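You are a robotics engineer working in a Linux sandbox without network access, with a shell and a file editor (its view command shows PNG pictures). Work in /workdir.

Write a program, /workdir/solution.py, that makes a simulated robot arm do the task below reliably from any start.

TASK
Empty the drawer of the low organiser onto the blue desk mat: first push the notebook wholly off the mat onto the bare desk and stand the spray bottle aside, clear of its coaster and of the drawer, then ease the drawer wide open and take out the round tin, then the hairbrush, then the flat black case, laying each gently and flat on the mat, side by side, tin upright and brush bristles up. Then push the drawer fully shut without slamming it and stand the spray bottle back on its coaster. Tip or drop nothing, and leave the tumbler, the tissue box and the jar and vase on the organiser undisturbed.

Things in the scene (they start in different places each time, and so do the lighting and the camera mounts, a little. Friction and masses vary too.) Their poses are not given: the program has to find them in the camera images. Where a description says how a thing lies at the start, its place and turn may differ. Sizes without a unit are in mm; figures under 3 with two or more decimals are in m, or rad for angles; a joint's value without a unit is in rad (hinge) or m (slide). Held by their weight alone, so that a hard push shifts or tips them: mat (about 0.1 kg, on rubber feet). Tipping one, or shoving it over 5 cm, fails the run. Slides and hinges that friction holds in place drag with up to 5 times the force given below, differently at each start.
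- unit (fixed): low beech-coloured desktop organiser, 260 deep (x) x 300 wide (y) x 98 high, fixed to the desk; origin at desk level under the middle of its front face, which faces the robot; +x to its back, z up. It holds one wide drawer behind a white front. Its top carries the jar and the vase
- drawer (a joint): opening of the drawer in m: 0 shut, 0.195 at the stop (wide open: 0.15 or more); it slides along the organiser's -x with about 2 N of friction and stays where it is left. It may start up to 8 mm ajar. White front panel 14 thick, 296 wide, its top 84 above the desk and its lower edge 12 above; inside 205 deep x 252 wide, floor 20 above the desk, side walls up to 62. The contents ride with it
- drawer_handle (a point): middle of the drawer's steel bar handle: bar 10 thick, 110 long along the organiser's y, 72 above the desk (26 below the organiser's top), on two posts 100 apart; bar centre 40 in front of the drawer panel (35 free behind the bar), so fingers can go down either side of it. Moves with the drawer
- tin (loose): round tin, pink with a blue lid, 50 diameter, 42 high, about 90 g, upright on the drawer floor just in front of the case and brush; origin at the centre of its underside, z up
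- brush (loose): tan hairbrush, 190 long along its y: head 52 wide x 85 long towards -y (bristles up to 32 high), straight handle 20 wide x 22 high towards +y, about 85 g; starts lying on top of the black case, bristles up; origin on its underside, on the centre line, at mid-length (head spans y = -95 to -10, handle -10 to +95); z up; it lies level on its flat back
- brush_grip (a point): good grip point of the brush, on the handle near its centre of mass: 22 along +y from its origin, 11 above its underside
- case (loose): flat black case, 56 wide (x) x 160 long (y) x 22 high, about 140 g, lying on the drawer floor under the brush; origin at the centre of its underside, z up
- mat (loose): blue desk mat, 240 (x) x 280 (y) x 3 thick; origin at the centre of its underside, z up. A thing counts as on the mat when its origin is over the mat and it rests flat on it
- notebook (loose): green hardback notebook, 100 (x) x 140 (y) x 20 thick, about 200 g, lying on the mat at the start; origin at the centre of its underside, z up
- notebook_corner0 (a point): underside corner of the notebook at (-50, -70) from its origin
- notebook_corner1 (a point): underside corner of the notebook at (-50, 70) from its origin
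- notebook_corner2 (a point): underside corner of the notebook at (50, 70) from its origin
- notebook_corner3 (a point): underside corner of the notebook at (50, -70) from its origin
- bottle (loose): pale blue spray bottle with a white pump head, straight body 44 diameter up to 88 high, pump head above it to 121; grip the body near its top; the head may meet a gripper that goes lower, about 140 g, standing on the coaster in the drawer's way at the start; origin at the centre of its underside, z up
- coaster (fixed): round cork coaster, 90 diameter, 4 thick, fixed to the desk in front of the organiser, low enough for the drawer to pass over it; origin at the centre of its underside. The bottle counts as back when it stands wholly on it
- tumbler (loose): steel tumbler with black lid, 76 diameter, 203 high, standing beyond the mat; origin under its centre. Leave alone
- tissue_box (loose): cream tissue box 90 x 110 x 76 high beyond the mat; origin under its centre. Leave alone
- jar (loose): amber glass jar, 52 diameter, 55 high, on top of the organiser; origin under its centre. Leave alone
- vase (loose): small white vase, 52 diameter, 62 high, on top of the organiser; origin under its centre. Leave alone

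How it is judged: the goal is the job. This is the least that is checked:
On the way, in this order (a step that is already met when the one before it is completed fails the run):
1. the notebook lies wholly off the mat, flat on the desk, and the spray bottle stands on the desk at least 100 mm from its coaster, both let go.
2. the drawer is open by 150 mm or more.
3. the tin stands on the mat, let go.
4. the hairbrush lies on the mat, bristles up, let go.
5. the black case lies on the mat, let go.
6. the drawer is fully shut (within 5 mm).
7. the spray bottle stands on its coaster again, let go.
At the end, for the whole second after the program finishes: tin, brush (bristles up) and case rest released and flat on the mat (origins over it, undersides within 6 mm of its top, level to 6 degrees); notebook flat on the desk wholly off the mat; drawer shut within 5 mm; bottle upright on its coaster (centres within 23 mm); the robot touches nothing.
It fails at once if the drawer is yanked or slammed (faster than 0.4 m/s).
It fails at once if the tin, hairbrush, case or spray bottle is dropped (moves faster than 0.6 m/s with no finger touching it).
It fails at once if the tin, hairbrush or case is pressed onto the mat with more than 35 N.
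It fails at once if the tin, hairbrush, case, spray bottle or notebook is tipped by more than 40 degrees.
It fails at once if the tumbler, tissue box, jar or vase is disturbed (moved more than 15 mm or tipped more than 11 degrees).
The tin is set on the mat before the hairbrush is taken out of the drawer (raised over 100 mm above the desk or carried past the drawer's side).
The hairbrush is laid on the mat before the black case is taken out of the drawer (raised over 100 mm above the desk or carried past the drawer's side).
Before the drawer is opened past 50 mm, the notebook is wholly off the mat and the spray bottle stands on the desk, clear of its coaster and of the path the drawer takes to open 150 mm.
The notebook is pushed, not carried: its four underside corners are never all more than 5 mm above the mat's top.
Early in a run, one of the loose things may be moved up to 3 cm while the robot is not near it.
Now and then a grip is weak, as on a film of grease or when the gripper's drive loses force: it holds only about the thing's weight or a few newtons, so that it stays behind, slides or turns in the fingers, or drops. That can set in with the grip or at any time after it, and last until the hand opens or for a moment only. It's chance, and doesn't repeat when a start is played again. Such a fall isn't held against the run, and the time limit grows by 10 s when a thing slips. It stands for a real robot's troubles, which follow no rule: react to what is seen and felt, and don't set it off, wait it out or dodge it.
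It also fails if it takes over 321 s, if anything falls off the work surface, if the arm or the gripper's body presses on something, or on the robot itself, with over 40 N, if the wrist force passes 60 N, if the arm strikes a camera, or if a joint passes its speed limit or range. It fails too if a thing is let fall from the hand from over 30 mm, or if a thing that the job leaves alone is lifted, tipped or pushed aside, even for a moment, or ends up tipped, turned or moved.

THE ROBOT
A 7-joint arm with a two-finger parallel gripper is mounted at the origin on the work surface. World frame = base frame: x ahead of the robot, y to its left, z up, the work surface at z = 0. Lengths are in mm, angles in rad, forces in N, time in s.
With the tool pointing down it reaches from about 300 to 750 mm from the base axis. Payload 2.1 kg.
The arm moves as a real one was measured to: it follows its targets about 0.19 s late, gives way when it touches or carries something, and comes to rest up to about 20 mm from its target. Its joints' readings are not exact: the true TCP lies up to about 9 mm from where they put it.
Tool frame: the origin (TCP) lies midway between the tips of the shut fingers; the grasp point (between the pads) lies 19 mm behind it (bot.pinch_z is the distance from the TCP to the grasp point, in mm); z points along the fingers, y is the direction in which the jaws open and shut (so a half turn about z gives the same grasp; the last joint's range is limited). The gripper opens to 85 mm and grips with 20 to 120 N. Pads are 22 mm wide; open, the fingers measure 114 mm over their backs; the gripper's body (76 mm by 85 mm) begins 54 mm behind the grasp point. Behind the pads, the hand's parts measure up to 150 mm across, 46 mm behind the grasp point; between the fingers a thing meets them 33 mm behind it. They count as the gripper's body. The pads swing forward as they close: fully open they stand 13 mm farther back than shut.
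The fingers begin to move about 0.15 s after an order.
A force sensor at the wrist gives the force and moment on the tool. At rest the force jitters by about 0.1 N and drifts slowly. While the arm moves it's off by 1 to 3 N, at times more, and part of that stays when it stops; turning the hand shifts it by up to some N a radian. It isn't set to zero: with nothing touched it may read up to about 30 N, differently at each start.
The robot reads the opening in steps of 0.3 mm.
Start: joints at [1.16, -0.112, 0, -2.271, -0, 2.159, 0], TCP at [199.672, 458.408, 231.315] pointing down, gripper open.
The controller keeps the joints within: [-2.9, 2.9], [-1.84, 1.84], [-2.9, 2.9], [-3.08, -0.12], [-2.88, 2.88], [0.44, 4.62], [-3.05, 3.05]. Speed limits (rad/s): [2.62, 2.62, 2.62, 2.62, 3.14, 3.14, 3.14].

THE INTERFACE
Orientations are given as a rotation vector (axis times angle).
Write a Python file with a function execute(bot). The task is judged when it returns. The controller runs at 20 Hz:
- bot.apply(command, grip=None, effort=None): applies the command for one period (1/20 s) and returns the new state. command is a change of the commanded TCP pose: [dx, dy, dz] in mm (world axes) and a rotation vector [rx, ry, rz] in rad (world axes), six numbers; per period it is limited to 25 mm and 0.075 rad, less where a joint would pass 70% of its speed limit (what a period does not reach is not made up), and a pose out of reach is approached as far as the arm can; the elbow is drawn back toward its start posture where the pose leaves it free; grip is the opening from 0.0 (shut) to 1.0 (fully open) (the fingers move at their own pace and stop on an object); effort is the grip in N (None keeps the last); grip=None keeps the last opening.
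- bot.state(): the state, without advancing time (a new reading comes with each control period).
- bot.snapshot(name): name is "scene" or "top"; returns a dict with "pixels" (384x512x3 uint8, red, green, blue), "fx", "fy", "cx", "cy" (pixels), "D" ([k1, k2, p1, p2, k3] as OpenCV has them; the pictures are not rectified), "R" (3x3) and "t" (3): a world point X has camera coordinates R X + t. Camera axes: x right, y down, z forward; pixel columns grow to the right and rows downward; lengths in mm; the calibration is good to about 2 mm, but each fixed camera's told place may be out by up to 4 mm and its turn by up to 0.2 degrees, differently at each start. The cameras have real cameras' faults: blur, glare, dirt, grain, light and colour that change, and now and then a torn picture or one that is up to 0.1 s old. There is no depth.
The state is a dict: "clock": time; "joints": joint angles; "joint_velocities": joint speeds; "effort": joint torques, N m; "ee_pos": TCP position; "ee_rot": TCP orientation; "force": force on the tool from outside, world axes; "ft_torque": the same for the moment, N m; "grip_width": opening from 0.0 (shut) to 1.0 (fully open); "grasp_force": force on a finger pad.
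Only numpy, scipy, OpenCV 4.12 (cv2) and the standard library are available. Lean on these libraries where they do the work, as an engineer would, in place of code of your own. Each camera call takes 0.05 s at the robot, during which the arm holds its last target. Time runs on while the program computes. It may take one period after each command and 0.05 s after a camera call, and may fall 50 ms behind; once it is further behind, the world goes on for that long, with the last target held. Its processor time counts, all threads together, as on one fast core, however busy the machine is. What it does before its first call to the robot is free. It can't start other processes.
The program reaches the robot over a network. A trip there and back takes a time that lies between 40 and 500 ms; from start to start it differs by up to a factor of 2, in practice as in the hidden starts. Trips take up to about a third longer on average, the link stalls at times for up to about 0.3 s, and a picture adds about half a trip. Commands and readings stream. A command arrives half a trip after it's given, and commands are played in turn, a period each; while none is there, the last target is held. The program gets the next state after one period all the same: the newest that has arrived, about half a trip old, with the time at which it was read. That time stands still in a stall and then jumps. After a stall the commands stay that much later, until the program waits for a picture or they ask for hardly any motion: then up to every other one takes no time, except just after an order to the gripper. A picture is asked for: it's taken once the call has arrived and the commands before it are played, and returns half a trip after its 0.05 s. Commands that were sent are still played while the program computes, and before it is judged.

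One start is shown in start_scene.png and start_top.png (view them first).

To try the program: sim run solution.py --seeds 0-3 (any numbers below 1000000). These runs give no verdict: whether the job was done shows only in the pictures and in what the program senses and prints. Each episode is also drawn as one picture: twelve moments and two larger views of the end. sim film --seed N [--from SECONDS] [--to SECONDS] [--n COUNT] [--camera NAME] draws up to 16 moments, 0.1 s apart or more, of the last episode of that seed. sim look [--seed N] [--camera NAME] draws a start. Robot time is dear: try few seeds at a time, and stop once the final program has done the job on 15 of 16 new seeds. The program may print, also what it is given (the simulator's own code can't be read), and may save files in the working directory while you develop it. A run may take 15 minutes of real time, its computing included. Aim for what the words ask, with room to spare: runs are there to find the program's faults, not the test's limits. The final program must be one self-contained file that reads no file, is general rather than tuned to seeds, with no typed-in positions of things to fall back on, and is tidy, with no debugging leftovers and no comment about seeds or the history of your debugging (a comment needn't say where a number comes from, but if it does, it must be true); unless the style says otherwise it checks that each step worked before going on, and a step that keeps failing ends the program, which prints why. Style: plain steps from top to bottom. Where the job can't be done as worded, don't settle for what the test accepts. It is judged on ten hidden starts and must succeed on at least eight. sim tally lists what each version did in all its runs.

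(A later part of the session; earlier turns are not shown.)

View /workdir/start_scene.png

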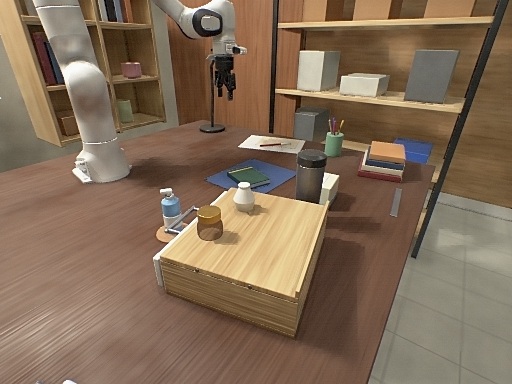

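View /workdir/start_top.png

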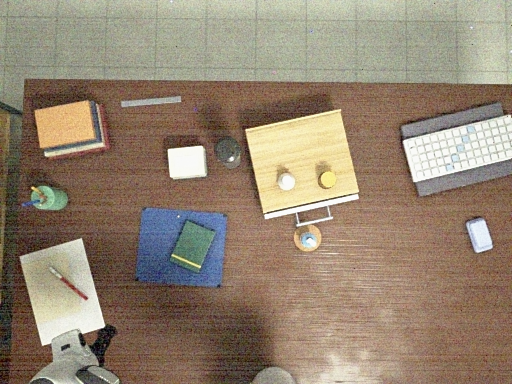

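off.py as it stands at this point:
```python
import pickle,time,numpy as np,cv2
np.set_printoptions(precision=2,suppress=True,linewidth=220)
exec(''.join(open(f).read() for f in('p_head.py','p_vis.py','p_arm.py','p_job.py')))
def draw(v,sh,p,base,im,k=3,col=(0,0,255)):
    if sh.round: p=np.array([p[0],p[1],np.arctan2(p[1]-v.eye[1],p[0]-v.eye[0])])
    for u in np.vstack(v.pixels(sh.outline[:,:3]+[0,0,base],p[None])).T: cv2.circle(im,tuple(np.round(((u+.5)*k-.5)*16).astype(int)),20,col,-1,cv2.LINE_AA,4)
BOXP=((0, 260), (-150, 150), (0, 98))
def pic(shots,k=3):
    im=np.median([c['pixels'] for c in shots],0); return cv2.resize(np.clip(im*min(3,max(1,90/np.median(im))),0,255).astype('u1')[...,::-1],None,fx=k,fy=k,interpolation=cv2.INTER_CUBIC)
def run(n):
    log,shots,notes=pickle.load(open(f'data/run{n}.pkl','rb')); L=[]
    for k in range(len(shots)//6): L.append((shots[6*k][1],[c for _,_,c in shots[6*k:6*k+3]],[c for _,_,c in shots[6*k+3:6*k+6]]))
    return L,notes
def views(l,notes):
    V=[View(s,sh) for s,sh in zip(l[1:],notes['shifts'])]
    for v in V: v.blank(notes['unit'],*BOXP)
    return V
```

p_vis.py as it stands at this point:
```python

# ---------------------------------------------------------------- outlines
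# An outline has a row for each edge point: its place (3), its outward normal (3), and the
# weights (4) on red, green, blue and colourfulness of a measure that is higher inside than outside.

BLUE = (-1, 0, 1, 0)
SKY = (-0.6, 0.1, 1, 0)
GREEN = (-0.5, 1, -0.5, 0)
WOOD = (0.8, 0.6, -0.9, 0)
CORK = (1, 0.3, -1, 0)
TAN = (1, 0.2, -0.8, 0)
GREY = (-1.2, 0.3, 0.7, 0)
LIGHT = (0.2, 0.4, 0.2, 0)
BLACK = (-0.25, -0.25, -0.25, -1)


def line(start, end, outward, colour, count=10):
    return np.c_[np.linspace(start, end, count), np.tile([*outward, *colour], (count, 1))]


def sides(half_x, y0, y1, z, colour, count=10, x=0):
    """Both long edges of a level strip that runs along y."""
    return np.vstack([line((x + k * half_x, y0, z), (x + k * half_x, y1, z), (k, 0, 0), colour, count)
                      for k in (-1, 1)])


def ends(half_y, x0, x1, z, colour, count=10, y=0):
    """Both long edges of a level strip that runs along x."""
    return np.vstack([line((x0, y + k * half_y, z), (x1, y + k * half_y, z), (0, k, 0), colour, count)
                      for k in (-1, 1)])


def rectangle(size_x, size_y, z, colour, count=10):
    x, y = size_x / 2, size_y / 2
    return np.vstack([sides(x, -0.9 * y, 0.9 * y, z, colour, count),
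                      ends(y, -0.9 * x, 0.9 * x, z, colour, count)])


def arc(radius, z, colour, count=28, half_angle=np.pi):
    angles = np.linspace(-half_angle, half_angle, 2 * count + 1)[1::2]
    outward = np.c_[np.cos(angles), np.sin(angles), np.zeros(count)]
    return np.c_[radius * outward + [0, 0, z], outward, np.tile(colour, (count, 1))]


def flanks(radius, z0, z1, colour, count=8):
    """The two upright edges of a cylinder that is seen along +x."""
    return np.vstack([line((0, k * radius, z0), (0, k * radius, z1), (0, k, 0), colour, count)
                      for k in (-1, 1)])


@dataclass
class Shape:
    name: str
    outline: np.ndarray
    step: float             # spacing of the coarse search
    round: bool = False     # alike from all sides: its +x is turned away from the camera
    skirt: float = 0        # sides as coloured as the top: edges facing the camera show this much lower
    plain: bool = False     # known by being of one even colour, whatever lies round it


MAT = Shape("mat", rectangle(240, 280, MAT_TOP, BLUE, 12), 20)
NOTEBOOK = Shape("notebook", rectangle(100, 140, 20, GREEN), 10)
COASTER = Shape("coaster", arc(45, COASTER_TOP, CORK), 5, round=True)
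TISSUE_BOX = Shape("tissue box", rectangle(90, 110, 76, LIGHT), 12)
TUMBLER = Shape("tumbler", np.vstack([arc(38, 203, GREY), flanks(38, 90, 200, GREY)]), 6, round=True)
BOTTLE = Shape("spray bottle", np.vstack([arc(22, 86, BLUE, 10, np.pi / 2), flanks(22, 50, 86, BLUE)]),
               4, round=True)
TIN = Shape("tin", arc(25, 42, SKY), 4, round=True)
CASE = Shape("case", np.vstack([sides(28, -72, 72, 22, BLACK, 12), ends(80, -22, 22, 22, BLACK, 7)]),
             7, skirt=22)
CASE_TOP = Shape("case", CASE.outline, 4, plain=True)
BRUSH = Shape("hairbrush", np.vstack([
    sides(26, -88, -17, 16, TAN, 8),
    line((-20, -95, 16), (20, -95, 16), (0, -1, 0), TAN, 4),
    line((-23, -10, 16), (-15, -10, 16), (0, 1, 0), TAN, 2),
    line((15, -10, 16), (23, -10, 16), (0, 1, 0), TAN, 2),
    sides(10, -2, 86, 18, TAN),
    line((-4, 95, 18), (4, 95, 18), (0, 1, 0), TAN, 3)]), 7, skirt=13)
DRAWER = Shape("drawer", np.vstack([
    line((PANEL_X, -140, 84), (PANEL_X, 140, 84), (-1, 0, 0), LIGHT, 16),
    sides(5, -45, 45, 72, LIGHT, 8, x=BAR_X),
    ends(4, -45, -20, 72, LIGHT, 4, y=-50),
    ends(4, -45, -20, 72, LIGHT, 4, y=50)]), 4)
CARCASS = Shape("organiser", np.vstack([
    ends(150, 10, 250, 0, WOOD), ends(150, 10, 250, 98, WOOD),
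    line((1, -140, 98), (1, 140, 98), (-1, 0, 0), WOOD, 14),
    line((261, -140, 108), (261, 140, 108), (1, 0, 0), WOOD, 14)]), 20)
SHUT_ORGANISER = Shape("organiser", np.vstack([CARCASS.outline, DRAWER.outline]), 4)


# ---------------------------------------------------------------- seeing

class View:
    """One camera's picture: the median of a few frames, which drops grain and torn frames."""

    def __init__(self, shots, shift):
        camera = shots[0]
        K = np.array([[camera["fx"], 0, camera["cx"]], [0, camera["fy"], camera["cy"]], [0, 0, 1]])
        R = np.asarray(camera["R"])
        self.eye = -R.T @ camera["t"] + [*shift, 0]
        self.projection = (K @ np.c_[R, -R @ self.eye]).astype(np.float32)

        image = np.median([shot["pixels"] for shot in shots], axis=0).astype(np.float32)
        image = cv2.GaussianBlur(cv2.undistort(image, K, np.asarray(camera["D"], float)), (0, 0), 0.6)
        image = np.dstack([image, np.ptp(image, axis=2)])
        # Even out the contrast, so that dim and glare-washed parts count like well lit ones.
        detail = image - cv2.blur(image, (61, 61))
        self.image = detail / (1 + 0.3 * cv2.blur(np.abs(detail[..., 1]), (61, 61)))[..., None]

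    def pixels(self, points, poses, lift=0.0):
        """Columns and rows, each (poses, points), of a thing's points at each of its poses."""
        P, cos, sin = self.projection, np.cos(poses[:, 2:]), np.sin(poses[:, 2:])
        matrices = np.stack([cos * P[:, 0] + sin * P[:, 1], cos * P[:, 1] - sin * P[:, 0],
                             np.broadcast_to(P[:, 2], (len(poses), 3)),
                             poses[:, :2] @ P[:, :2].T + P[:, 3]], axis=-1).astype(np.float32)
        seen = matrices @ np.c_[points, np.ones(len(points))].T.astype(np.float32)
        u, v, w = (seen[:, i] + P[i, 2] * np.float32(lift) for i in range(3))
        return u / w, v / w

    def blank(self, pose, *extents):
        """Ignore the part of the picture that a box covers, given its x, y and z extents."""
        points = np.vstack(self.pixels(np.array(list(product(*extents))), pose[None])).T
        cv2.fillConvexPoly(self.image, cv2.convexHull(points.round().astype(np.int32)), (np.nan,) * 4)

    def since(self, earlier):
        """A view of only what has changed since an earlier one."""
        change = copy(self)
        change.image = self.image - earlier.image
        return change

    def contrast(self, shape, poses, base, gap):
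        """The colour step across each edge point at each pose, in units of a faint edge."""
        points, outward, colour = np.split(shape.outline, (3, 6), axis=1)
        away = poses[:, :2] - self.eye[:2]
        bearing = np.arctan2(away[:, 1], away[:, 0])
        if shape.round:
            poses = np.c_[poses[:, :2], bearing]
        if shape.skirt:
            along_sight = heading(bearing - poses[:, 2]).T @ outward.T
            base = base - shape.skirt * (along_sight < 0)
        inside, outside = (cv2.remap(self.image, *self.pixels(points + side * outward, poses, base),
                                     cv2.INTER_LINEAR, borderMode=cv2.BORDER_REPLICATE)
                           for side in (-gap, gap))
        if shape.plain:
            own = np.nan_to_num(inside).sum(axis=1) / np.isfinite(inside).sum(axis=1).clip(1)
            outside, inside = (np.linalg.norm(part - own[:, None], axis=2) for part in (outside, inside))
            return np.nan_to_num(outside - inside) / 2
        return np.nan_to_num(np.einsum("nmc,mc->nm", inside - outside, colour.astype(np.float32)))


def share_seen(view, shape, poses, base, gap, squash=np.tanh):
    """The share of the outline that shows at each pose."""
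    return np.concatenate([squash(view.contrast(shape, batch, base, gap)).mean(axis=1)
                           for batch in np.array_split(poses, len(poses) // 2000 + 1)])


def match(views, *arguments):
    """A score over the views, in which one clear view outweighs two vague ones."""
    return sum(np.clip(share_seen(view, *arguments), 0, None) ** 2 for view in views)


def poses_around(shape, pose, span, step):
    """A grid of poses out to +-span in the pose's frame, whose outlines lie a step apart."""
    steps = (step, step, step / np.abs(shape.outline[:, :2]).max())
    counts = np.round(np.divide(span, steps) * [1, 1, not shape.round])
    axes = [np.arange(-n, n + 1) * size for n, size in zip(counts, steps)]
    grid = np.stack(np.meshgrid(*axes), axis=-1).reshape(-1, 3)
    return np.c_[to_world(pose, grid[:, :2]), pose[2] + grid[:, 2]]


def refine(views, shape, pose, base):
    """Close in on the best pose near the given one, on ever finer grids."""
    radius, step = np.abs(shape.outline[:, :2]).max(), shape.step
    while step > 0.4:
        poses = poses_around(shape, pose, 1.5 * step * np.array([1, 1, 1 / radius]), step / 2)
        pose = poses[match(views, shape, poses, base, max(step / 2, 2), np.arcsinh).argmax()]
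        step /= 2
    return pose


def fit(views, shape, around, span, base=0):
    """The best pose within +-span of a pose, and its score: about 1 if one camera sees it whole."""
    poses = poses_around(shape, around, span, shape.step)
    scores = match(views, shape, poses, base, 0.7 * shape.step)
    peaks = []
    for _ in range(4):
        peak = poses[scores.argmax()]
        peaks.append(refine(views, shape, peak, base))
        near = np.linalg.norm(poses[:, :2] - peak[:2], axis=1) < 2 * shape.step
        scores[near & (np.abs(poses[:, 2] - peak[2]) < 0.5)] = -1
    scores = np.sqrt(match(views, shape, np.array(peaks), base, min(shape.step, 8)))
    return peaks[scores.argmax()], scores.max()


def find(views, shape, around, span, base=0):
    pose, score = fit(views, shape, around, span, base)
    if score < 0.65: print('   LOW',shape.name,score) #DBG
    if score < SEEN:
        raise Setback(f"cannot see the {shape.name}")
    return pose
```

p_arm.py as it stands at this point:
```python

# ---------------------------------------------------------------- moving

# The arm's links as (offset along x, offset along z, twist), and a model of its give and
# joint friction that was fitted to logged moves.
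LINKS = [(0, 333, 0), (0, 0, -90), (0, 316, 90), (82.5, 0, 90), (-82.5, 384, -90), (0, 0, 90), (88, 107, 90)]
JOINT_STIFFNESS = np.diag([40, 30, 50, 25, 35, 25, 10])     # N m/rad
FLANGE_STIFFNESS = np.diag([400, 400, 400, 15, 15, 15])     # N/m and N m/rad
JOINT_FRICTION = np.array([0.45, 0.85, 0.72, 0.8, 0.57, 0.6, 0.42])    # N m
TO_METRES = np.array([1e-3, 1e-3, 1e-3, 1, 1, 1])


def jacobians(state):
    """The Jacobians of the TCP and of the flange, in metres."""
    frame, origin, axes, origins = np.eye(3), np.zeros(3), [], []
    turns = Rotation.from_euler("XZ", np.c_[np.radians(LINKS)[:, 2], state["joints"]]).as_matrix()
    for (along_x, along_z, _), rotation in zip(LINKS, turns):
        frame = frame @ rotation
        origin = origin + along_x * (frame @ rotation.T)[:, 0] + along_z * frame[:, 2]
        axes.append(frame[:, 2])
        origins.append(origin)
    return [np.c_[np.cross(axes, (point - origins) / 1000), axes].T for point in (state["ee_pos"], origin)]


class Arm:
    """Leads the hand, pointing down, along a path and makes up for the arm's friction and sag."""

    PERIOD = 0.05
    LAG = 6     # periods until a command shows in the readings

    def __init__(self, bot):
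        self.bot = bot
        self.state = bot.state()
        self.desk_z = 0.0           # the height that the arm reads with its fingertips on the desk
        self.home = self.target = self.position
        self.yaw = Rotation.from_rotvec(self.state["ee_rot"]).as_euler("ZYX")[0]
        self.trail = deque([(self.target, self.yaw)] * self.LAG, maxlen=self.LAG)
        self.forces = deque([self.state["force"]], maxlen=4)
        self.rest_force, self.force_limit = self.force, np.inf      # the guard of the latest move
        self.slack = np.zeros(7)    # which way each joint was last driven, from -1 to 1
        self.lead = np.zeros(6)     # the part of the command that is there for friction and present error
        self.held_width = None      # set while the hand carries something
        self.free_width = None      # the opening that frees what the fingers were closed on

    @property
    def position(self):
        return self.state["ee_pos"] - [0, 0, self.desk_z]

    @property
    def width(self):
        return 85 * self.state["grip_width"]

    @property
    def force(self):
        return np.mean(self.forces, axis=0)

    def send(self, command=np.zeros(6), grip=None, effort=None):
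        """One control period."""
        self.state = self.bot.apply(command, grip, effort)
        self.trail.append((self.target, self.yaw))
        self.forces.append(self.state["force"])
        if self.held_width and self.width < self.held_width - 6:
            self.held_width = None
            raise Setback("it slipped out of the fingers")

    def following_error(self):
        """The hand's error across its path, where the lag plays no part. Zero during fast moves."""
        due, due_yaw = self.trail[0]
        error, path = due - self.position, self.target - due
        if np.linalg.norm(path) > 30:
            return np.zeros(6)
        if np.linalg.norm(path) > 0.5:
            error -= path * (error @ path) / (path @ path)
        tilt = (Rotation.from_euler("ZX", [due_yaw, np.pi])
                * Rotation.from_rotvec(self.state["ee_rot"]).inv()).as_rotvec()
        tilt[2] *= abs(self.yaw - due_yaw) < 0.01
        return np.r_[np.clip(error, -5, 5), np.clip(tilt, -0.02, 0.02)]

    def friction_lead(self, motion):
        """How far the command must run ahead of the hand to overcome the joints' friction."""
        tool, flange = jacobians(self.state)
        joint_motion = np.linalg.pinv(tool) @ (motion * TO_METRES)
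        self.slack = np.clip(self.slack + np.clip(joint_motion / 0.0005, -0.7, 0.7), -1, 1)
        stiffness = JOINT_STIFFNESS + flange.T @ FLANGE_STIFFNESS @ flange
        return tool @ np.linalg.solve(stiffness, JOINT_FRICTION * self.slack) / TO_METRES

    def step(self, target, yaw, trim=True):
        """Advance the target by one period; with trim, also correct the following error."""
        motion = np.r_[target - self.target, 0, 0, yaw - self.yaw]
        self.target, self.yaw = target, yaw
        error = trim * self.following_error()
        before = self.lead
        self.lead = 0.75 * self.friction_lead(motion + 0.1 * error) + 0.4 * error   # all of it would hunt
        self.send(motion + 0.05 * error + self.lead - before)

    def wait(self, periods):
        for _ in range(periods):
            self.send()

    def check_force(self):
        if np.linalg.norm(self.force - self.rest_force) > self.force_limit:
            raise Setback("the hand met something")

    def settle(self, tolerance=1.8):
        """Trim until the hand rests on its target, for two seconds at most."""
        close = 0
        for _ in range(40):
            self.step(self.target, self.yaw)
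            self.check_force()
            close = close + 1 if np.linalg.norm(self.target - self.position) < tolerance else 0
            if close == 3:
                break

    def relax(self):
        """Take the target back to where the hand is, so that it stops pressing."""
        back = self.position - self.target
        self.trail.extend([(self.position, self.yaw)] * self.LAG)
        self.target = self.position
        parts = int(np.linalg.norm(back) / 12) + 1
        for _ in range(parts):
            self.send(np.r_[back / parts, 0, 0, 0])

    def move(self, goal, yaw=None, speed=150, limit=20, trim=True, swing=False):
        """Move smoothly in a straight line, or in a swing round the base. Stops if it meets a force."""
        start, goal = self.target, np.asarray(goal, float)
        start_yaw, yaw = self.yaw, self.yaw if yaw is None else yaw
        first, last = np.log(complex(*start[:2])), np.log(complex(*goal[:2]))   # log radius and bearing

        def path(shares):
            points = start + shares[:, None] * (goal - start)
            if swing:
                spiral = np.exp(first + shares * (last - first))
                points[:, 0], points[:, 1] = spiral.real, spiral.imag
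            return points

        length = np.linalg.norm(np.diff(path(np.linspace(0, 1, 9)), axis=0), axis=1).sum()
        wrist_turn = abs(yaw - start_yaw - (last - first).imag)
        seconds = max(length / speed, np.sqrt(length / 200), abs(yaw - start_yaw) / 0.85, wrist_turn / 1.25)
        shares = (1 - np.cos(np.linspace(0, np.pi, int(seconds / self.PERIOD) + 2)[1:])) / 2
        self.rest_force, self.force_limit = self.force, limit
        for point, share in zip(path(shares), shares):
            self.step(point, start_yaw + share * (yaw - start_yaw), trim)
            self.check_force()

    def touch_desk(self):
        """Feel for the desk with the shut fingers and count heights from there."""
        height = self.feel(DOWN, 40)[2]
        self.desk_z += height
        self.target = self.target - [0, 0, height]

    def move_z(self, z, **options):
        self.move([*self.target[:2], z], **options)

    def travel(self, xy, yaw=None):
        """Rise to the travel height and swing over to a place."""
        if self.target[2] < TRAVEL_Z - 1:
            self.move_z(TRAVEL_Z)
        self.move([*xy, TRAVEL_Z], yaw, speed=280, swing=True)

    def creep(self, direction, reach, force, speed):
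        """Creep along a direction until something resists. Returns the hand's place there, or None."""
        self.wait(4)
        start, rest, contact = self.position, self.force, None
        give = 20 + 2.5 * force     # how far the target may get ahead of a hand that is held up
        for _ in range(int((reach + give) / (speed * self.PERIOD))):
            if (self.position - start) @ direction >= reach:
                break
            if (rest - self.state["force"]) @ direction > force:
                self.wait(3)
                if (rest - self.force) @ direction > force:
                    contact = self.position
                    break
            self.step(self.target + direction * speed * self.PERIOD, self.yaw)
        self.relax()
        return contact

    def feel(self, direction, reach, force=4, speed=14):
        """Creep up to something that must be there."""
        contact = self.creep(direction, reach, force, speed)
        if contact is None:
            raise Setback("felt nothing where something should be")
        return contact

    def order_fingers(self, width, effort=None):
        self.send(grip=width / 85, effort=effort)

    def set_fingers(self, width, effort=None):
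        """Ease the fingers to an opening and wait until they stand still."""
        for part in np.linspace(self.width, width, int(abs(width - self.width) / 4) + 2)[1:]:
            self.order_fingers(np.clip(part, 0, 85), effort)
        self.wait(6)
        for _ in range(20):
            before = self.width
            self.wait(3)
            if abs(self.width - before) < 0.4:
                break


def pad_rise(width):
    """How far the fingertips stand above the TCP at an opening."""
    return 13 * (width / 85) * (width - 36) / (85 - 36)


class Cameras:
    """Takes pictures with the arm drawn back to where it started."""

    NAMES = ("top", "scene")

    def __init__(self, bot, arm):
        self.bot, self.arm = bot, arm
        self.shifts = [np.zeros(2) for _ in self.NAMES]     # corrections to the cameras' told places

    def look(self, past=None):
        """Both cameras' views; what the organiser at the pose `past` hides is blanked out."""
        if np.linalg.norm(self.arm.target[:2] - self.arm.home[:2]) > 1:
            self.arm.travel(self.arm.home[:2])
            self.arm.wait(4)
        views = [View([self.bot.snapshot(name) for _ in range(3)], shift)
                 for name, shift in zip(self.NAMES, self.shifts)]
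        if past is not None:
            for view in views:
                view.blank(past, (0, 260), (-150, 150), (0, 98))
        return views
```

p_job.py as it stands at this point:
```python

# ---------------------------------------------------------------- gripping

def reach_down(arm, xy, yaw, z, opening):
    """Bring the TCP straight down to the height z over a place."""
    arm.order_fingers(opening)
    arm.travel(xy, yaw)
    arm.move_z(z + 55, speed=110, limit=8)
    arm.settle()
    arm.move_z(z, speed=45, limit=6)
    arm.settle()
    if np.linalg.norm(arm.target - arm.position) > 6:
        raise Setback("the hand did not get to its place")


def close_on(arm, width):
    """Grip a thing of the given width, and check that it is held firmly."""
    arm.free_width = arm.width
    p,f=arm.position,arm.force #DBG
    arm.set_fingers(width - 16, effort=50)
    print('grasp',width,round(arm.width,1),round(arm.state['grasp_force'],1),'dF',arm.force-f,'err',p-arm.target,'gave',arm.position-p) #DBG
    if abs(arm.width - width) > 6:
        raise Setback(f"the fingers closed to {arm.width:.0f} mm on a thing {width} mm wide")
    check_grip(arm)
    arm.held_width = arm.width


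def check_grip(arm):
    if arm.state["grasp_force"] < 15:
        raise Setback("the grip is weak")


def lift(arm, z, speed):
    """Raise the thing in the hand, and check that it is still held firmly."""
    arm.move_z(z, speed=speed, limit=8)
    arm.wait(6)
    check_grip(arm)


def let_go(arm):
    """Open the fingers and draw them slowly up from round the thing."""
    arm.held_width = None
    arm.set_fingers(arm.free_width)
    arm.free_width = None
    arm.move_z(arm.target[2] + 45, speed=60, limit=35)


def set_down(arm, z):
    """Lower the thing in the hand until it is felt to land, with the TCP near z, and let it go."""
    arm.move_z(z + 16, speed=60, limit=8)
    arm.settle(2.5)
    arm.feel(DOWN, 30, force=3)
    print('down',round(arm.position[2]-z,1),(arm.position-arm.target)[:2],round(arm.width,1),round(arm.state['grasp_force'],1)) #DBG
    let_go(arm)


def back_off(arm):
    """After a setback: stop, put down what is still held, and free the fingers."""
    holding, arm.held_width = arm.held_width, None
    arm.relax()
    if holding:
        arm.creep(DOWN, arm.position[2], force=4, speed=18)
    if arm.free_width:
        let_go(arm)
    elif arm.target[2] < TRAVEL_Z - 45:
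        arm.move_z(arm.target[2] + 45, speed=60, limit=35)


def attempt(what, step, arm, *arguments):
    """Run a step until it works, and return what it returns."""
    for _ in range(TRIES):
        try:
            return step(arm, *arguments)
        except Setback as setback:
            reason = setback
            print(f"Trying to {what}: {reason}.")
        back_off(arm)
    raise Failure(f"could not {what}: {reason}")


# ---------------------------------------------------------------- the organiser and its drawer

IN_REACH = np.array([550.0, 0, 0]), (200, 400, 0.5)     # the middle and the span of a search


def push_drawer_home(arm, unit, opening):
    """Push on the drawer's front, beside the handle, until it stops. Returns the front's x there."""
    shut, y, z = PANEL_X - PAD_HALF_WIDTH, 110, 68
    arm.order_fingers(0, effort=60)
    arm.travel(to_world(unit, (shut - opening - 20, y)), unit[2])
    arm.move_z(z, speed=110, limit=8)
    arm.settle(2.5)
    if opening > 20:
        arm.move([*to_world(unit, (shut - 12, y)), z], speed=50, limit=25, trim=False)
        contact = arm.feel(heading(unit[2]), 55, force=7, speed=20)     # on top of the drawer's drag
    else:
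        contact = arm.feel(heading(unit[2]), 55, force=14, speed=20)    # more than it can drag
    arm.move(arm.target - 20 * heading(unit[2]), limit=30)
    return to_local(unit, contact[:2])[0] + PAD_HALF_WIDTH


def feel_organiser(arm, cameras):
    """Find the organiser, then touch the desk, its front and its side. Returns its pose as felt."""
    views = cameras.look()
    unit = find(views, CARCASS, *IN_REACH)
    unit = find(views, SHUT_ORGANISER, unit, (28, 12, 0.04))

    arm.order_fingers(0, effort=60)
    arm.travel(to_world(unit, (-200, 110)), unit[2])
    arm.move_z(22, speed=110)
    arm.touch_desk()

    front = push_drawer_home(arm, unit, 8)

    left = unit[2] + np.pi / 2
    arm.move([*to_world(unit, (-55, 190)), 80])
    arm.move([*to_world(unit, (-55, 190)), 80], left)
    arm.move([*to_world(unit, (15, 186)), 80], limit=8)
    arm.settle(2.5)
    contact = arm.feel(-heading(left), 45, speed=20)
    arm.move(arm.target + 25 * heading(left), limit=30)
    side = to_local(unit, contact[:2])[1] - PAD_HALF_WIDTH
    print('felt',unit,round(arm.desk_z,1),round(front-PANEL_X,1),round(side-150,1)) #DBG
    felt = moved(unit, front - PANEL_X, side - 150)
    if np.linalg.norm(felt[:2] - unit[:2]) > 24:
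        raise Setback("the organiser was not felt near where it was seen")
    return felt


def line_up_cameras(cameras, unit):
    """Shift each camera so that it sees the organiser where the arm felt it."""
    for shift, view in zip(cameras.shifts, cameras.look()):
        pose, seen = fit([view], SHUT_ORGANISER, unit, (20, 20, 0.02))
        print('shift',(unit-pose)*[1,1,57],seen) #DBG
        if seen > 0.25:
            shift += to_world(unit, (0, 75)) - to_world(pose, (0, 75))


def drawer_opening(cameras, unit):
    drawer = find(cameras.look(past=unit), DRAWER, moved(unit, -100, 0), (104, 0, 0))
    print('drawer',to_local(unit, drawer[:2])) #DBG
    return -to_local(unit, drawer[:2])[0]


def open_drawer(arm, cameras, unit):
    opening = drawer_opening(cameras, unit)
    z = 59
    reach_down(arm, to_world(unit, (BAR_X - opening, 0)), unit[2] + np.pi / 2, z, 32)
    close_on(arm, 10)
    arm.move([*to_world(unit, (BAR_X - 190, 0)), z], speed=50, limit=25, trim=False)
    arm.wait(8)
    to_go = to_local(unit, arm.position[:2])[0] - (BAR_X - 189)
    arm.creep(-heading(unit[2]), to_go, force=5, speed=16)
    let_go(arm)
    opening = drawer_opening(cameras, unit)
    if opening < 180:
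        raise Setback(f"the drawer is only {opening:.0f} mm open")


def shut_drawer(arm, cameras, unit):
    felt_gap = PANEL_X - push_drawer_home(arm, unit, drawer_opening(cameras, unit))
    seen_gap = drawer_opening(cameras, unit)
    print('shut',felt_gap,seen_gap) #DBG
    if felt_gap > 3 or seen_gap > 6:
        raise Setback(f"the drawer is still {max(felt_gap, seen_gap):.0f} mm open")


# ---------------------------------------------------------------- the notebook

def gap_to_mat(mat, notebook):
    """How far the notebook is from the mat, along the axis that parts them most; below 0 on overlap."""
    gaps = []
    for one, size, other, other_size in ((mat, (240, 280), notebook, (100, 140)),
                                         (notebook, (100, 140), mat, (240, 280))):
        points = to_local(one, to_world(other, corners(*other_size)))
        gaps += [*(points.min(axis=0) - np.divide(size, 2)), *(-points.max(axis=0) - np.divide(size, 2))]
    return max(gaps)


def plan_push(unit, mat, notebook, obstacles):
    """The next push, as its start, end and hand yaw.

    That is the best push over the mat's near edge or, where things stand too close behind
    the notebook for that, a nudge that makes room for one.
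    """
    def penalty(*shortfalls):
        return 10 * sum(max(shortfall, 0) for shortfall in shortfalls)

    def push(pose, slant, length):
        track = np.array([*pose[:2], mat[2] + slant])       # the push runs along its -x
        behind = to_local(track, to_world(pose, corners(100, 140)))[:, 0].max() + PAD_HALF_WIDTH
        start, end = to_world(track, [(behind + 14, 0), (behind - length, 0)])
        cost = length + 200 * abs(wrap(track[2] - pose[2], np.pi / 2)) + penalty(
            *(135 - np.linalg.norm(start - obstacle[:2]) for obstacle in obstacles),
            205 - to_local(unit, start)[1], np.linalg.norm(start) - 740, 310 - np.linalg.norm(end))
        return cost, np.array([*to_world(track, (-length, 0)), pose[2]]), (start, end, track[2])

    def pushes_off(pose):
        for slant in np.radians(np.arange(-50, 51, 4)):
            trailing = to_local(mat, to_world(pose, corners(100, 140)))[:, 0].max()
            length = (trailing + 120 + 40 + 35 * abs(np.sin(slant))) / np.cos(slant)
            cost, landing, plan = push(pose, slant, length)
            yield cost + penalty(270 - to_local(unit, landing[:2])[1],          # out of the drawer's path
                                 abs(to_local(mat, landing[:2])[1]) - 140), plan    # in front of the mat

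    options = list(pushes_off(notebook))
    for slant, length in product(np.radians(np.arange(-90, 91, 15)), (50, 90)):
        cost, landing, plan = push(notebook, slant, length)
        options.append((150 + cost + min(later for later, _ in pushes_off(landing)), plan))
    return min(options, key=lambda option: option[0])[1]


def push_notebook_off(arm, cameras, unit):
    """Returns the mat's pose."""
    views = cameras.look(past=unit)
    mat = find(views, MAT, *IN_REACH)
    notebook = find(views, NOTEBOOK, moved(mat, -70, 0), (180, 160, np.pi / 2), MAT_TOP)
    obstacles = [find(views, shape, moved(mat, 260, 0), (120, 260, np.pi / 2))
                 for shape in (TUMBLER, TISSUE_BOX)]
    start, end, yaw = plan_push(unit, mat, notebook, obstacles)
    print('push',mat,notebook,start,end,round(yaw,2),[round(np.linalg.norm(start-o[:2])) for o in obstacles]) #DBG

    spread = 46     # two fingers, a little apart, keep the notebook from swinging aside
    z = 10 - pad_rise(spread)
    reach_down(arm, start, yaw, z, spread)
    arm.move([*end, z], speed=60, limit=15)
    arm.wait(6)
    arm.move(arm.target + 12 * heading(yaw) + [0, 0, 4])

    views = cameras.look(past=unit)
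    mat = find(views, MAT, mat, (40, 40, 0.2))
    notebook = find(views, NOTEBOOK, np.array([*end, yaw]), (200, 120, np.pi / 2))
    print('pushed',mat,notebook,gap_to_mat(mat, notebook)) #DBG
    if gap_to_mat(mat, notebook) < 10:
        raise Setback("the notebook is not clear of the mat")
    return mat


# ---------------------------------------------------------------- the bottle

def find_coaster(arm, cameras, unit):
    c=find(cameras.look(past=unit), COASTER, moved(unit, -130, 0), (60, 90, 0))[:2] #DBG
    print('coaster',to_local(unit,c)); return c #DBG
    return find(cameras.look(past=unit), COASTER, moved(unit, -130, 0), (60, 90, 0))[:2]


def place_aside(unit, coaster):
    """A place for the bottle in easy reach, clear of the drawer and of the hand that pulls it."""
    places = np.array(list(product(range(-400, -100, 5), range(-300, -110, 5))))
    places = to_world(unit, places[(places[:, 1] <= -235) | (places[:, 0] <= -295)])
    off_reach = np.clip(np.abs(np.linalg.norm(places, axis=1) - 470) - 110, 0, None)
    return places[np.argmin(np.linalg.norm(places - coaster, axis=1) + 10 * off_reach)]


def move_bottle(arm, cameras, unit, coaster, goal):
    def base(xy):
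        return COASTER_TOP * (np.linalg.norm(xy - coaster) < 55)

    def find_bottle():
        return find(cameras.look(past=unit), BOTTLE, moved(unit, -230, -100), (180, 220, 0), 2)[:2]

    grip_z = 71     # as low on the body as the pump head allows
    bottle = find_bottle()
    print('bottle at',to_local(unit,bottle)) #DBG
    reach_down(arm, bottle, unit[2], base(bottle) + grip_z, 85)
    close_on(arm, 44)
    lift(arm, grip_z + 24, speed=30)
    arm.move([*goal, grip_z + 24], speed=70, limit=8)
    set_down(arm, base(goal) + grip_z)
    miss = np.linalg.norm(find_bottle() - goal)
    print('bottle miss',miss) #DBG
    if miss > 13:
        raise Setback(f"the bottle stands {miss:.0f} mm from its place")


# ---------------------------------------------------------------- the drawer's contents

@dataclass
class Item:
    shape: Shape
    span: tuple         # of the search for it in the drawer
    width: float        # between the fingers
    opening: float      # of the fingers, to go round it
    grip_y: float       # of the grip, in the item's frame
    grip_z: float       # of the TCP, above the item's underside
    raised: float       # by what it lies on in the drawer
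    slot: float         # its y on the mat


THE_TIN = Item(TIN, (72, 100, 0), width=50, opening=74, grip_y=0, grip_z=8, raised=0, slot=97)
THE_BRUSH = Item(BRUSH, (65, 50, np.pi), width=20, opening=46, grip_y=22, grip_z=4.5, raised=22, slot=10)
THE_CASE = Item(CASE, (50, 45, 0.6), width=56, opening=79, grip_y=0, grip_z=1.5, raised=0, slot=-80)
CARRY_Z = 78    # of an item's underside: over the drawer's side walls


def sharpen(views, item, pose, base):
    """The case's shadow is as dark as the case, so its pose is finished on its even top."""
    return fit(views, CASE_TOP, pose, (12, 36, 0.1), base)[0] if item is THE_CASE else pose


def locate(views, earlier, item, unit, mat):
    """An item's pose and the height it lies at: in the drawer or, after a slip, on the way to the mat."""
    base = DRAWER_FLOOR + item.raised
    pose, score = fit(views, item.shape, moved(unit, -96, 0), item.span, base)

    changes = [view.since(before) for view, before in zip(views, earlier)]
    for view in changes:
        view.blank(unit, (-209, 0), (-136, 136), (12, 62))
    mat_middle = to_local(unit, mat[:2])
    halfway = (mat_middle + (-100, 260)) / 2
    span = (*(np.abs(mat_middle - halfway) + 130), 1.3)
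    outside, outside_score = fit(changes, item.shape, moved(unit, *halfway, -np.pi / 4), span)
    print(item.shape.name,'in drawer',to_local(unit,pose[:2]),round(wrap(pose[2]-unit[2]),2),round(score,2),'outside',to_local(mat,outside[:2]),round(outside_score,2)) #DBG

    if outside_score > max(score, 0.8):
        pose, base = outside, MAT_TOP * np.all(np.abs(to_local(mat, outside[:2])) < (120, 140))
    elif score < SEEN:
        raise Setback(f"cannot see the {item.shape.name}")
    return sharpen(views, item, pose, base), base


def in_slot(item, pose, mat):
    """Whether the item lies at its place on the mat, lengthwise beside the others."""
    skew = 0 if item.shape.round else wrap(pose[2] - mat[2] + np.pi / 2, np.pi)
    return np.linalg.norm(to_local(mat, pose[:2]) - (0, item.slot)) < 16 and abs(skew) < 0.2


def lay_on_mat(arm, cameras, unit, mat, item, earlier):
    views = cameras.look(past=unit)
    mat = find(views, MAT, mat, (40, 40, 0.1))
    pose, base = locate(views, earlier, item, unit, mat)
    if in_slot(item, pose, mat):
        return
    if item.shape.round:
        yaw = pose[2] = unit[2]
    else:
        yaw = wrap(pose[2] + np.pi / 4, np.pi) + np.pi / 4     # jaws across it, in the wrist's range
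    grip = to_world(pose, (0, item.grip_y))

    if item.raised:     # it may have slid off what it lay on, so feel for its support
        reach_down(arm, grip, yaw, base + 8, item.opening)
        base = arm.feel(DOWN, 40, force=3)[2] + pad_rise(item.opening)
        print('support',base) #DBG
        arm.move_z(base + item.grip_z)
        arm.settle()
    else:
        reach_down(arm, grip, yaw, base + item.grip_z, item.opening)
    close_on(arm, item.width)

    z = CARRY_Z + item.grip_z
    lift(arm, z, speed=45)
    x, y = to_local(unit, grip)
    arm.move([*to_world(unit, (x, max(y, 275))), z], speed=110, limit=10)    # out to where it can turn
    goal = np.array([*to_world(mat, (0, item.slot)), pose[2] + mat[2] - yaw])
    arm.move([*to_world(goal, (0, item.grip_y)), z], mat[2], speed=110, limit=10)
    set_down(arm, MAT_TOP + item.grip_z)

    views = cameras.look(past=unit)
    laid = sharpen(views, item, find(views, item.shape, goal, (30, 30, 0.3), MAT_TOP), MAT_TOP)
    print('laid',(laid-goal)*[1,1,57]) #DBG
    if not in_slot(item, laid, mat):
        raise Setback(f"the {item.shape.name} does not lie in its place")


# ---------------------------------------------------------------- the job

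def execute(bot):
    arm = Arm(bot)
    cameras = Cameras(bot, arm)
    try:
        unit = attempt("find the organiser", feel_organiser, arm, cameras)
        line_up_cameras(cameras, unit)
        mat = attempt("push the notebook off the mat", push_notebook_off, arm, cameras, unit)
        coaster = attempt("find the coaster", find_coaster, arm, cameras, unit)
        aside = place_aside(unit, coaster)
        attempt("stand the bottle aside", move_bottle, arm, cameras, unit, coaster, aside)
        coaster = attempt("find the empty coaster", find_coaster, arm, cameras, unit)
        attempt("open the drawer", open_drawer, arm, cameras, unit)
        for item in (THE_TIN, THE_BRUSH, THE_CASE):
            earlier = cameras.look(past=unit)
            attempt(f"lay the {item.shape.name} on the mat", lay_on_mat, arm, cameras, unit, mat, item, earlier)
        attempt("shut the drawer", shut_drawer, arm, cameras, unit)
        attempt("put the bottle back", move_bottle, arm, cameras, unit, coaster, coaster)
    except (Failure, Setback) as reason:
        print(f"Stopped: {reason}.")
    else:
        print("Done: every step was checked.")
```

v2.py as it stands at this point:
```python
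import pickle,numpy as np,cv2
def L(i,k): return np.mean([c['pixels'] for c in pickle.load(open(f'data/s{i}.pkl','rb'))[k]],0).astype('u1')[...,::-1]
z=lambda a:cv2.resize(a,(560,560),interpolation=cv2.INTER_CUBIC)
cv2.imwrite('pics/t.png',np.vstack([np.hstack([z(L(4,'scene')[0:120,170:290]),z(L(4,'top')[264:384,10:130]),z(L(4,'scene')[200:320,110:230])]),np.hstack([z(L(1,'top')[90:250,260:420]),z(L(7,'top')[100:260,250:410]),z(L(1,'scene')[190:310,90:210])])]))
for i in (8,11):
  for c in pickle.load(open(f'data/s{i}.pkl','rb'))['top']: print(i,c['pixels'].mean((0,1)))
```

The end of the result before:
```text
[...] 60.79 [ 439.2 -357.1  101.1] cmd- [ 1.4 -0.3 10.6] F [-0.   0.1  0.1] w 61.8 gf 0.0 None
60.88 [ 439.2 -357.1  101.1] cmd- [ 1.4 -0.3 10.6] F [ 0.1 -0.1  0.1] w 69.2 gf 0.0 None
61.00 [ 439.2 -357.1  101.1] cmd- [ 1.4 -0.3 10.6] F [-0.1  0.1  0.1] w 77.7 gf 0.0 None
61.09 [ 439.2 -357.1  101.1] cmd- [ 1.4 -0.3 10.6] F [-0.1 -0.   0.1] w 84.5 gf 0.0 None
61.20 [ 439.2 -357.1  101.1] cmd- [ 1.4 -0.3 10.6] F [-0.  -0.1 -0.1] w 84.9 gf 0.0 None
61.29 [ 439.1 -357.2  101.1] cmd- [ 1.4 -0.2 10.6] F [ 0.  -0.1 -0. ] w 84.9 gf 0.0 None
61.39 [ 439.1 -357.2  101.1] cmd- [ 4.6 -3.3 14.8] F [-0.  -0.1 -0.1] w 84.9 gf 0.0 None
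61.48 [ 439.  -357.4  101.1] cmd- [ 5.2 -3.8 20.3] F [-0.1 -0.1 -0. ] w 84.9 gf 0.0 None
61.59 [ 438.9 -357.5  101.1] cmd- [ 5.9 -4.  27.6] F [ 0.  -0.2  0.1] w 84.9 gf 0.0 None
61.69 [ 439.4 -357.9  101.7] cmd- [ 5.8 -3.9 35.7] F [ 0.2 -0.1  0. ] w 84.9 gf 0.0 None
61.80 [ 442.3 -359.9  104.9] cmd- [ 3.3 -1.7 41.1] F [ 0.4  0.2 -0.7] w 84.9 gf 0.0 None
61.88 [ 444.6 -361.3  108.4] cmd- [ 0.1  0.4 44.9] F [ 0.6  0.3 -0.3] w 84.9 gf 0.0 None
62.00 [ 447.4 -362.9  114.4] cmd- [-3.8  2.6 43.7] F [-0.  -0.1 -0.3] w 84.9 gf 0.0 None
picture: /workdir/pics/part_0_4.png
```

```bash
cd /workdir; python3 - <<'E'
s=open('p_vis.py').read()
s=s.replace('''    scores = np.sqrt(match(views, shape, np.array(peaks), base, min(shape.step, 8)))
''','''    peaks = np.array(peaks)
    within = np.all(np.abs(to_local(around, peaks[:, :2])) <= np.add(span[:2], shape.step), axis=1)
    scores = within * np.sqrt(match(views, shape, peaks, base, min(shape.step, 8)))
''')
open('p_vis.py','w').write(s)

s=open('p_arm.py').read()
a=s.index('    def look(self')
s=s[:a].rstrip('\n')+'''
        self.shots, self.taken_in = [], None                # the latest pictures, and the arm's state then

    def look(self, past=None):
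        """Both cameras' views, new if the arm has acted since the last ones.

        What the organiser at the pose `past` hides is blanked out.
        """
        if self.arm.state is not self.taken_in:
            if np.linalg.norm(self.arm.target[:2] - self.arm.home[:2]) > 1:
                self.arm.travel(self.arm.home[:2])
                self.arm.wait(4)
            self.shots = [[self.bot.snapshot(name) for _ in range(3)] for name in self.NAMES]
            self.taken_in = self.arm.state
        views = [View(shots, shift) for shots, shift in zip(self.shots, self.shifts)]
        if past is not None:
            for view in views:
                view.blank(past, (0, 260), (-150, 150), (0, 98))
        return views

'''
s=s.replace("if self.arm.state is not self.taken_in:","if self.arm.periods != self.taken_at:").replace("self.taken_in = self.arm.state","self.taken_at = self.arm.periods").replace("self.shots, self.taken_in = [], None                # the latest pictures, and the arm's state then","self.shots, self.taken_at = [], None                # the latest pictures, and when they were taken")
s=s.replace("        self.desk_z = 0.0  ","        self.periods = 0            # commands sent so far\n        self.desk_z = 0.0  ").replace("        self.trail.append((self.target, self.yaw))","        self.periods += 1\n        self.trail.append((self.target, self.yaw))")
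open('p_arm.py','w').write(s)

s=open('p_job.py').read()
s=s.replace("    arm.move_z(z + 55, speed=110, limit=8)\n    arm.settle()","    arm.move_z(z + 55, speed=110, limit=8)\n    arm.settle(2.5)")
s=s.replace('''def push_drawer_home(''','''def find_obstacles(views, mat):
    """The poses of the tumbler and the tissue box, which stand beyond the mat."""
    return [find(views, shape, moved(mat, 270, 0), (140, 260, np.pi / 2)) for shape in (TUMBLER, TISSUE_BOX)]


def push_drawer_home(''')
a=s.index('    left = unit[2] + np.pi / 2'); b=s.index('    if np.linalg.norm(felt[:2]')
s=s[:a]+'''    def room_beside(side):
        hand = to_world(unit, (12, side * 190))
        return min(780 - np.linalg.norm(hand), *(np.linalg.norm(hand - pose[:2]) - 125 for pose in obstacles))

    side = max((1, -1), key=room_beside)
    side = SIDE or side #DBG
    outward = heading(unit[2] + side * np.pi / 2)
    arm.travel(to_world(unit, (12, side * 190)), unit[2] + np.pi / 2)
    arm.move_z(84, speed=110, limit=8)
    arm.settle(2.5)
    contact = arm.feel(-outward, 50, speed=20)
    arm.move(arm.target + 20 * outward, limit=30)
    middle = to_local(unit, contact[:2])[1] - side * (150 + PAD_HALF_WIDTH)
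    print('felt',unit,round(arm.desk_z,1),round(front-PANEL_X,1),round(middle,1),side,room_beside(1),room_beside(-1)) #DBG

    felt = moved(unit, front - PANEL_X, middle)
'''+s[b:]
s=s.replace('''    unit = find(views, SHUT_ORGANISER, unit, (28, 12, 0.04))
''','''    unit = find(views, SHUT_ORGANISER, unit, (28, 16, 0.04))
    views = cameras.look(past=unit)
    obstacles = find_obstacles(views, find(views, MAT, *IN_REACH))
''')
s=s.replace('''    obstacles = [find(views, shape, moved(mat, 260, 0), (120, 260, np.pi / 2))
                 for shape in (TUMBLER, TISSUE_BOX)]
''','''    obstacles = find_obstacles(views, mat)
''')
a=s.index('def find_coaster'); b=s.index('def place_aside')
s=s[:a]+'''def find_bottle(arm, cameras, unit):
    return find(cameras.look(past=unit), BOTTLE, moved(unit, -230, -100), (180, 220, 0), 2)[:2]


def find_coaster(cameras, unit, stood):
    """The empty coaster's middle or, if it does not show, the place on it where the bottle stood."""
    pose, score = fit(cameras.look(past=unit), COASTER, np.array([*stood, 0]), (45, 45, 0))
    print('coaster',to_local(unit,pose[:2]),score) #DBG
    return pose[:2] if score > SEEN else stood


'''+s[b:]
s=s.replace('''    def find_bottle():
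        return find(cameras.look(past=unit), BOTTLE, moved(unit, -230, -100), (180, 220, 0), 2)[:2]

''','').replace("find_bottle()","find_bottle(arm, cameras, unit)").replace("grip_z + 24], speed=70","grip_z + 24], speed=55")
s=s.replace('''        coaster = attempt("find the coaster", find_coaster, arm, cameras, unit)
        aside = place_aside(unit, coaster)
        attempt("stand the bottle aside", move_bottle, arm, cameras, unit, coaster, aside)
        coaster = attempt("find the empty coaster", find_coaster, arm, cameras, unit)
''','''        stood = attempt("find the bottle", find_bottle, arm, cameras, unit)
        attempt("stand the bottle aside", move_bottle, arm, cameras, unit, stood, place_aside(unit, stood))
        coaster = find_coaster(cameras, unit, stood)
''')
s=s.replace("THE_CASE = Item(CASE, (50, 45, 0.6)","THE_CASE = Item(CASE, (45, 45, 0.6)").replace("moved(unit, -96, 0), item.span","moved(unit, -94, 0), item.span")
s=s.replace("TIN, (72, 100, 0)","TIN, (76, 100, 0)")
s=s.replace("IN_REACH = np.array","SIDE = 0 #DBG\nIN_REACH = np.array")
open('p_job.py','w').write(s)
E
cat > t7.py <<'E'
from off import *
import sys
# every recorded look with the drawer open: what does the in-drawer search give for each item?
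for n in (1,2,3,4,5,8,9,11):
    L,no=run(n); u=no['unit']; last=-9
    for l in L:
        if l[0]-last<4 or l[0]<80: continue
        last=l[0]; V=views(l,no); d,s=fit(V,DRAWER,moved(u,-100,0),(104,0,0))
        if to_local(u,d[:2])[0]>-150: continue
        o=[]
        for it in (THE_TIN,THE_BRUSH,THE_CASE):
            p,s=fit(V,it.shape,moved(u,-94,0),it.span,20+it.raised); o.append('%s %.2f'%(to_local(u,p[:2]).round(),s))
        print(n,round(l[0]),*['%-22s'%a for a in o])
for i in range(12):
    d=pickle.load(open(f'data/s{i}.pkl','rb')); V=[View(d['top'][:3],(0,0)),View(d['scene'],(0,0))]
    u,s0=fit(V,CARCASS,*IN_REACH); u,s1=fit(V,SHUT_ORGANISER,u,(28,16,.04))
    for v in V: v.blank(u,*BOXP)
    m,a=fit(V,MAT,*IN_REACH); ob=find_obstacles(V,m)
    print(i,u,round(s0,2),round(s1,2),[o[:2].round() for o in ob],[(round(780-np.linalg.norm(h)),round(min(np.linalg.norm(h-p[:2])-125 for p in ob))) for h in to_world(u,[(12,190),(12,-190)])])
E
OMP_NUM_THREADS=1 python3 t7.py
```

```text
1 84 [-150.  -25.] 1.41     [-95.  13.] 1.35       [-86.  -6.] 0.48      
1 109 [-38.  77.] 0.54       [-94.  17.] 1.31       [-87.  -5.] 0.42      
1 136 [-38.  76.] 0.54       [-141.   41.] 0.46     [-91.  41.] 0.70      
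1 162 [-157.  -76.] 0.40     [-98. -41.] 0.58       [-55.  41.] 0.44      
2 90 [-151.   -9.] 1.41     [-90. -15.] 1.33       [-89.  46.] 0.68      
2 116 [-40.  16.] 0.58       [-90. -15.] 1.37       [-89.  46.] 0.66      
2 143 [-111.   21.] 0.61     [-116.  -34.] 0.49     [-91. -15.] 1.14      
2 170 [-67.  21.] 0.43       [-114.  -51.] 0.48     [-140.   23.] 0.52    
3 93 [-143.   27.] 1.39     [-85.  -6.] 1.36       [-101.  -40.] 0.56    
3 120 [-96.   8.] 0.60       [-85.  -7.] 1.33       [-114.  -44.] 0.66    
3 149 [-146.   84.] 0.52     [-110.  -33.] 0.58     [-81.  -7.] 1.12      
3 176 [-81.  82.] 0.51       [-108.  -33.] 0.55     [-129.   23.] 0.45    
4 112 [-150.   58.] 1.41     [-91.  19.] 1.37       [-77.  -2.] 0.61      
4 131 [-120.   -5.] 0.66     [-91.  19.] 1.39       [-76.  -2.] 0.63      
4 153 [-122.   -3.] 0.61     [-91.  19.] 1.39       [-77.  -2.] 0.64      
4 180 [-117.  -82.] 0.54     [-123.  -40.] 0.73     [-88.  13.] 0.85      
4 201 [-81.  50.] 0.51       [-90. -33.] 0.79       [-43.  42.] 0.43      
4 222 [-81.  50.] 0.52       [-90. -33.] 0.78       [-53.  41.] 0.42      
5 93 [-154.   46.] 1.41     [-92.  -3.] 1.32       [-92.  39.] 0.54      
5 117 [-152.   42.] 1.41     [-92.  -3.] 1.35       [-92.  39.] 0.53      
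5 139 [-122.   15.] 0.77     [-92.  -3.] 1.29       [-92.  39.] 0.54      
5 164 [-118.   16.] 0.70     [-122.  -31.] 0.58     [-95.  -5.] 1.08      
5 188 [-118.   16.] 0.70     [-136.  -34.] 0.65     [-95.  -4.] 1.06      
5 206 [-114.   15.] 0.60     [-132.  -35.] 0.61     [-90.  -5.] 1.07      
5 228 [-107.   19.] 0.54     [-119.  -32.] 0.64     [-85. -18.] 1.17      
5 252 [-160.   72.] 0.53     [-123.  -56.] 0.53     [-96.  20.] 0.42      
8 87 [-149.   37.] 1.39     [-89.  -8.] 1.13       [-84.   0.] 0.56      
8 111 [-98.   8.] 0.72       [-89.  -8.] 1.17       [-49. -50.] 0.42      
8 138 [-98.  19.] 0.62       [-142.   -5.] 0.54     [-80.  -3.] 0.87      
8 150 [-98.  19.] 0.62       [-141.   -5.] 0.56     [-80.  -3.] 0.88      
8 172 [-83.  48.] 0.56       [-88.  41.] 0.55       [-131.   19.] 0.48    
9 105 [-150.   55.] 1.30     [-88.  13.] 1.29       [-84.  39.] 0.52      
9 129 [-112.   20.] 0.72     [-88.  14.] 1.22       [-84.  39.] 0.56      
9 156 [-114.   16.] 0.69     [-122.  -57.] 0.74     [-84.  39.] 0.89      
9 182 [-154.   72.] 0.50     [-123.  -35.] 0.66     [-79.  22.] 0.43      
11 89 [-157.  -46.] 1.02     [-92. -21.] 1.23       [-58. -19.] 0.46      
11 114 [-61.  62.] 0.57       [-92. -21.] 1.27       [-57. -21.] 0.53      
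11 142 [-79.  58.] 0.75       [-118.  -53.] 0.66     [-88. -24.] 0.63      
11 170 [-83.  55.] 0.48       [-91. -33.] 0.66       [-64.  35.] 0.40      
0 [ 572.34 -152.9    -0.27] 0.96 0.93 [array([773., 233.]), array([742.,  84.])] [(144, -4), (148, 347)]
1 [ 610.64 -211.93    0.09] 1.1 1.01 [array([745., 302.]), array([792., 143.])] [(174, 123), (26, 439)]
2 [ 653.35 -153.91   -0.04] 1.03 0.93 [array([798., 144.]), array([765., 267.])] [(106, 40), (38, 383)]
3 [ 618.35 -270.51    0.25] 0.94 1.1 [array([769., 302.]), array([798.,  85.])] [(191, 147), (-33, 425)]
4 [ 649.19 -191.38    0.28] 1.12 0.92 [array([774., 245.]), array([791., 130.])] [(172, 103), (-24, 382)]
5 [ 596.68 -202.14    0.22] 1.12 1.18 [array([793., 100.]), array([764., 294.])] [(213, 128), (25, 380)]
6 [ 550.64 -181.98    0.07] 1.15 0.98 [array([801.,  84.]), array([790., 266.])] [(231, 138), (95, 382)]
7 [ 552.73 -247.49    0.14] 0.87 1.11 [array([782., 237.]), array([781., 102.])] [(239, 166), (46, 443)]
8 [ 626.48 -163.14    0.  ] 0.93 0.94 [array([727., 144.]), array([735., 301.])] [(142, 22), (50, 380)]
9 [ 676.05 -170.57    0.12] 0.95 0.81 [array([774., 223.]), array([790., 108.])] [(115, 28), (-16, 347)]
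10 [ 567.77 -130.06    0.3 ] 1.09 1.16 [array([721., 139.]), array([756., 304.])] [(255, 91), (73, 330)]
11 [ 607.92 -212.53    0.19] 0.88 0.93 [array([714., 281.]), array([785., 129.])] [(195, 127), (14, 417)]
```

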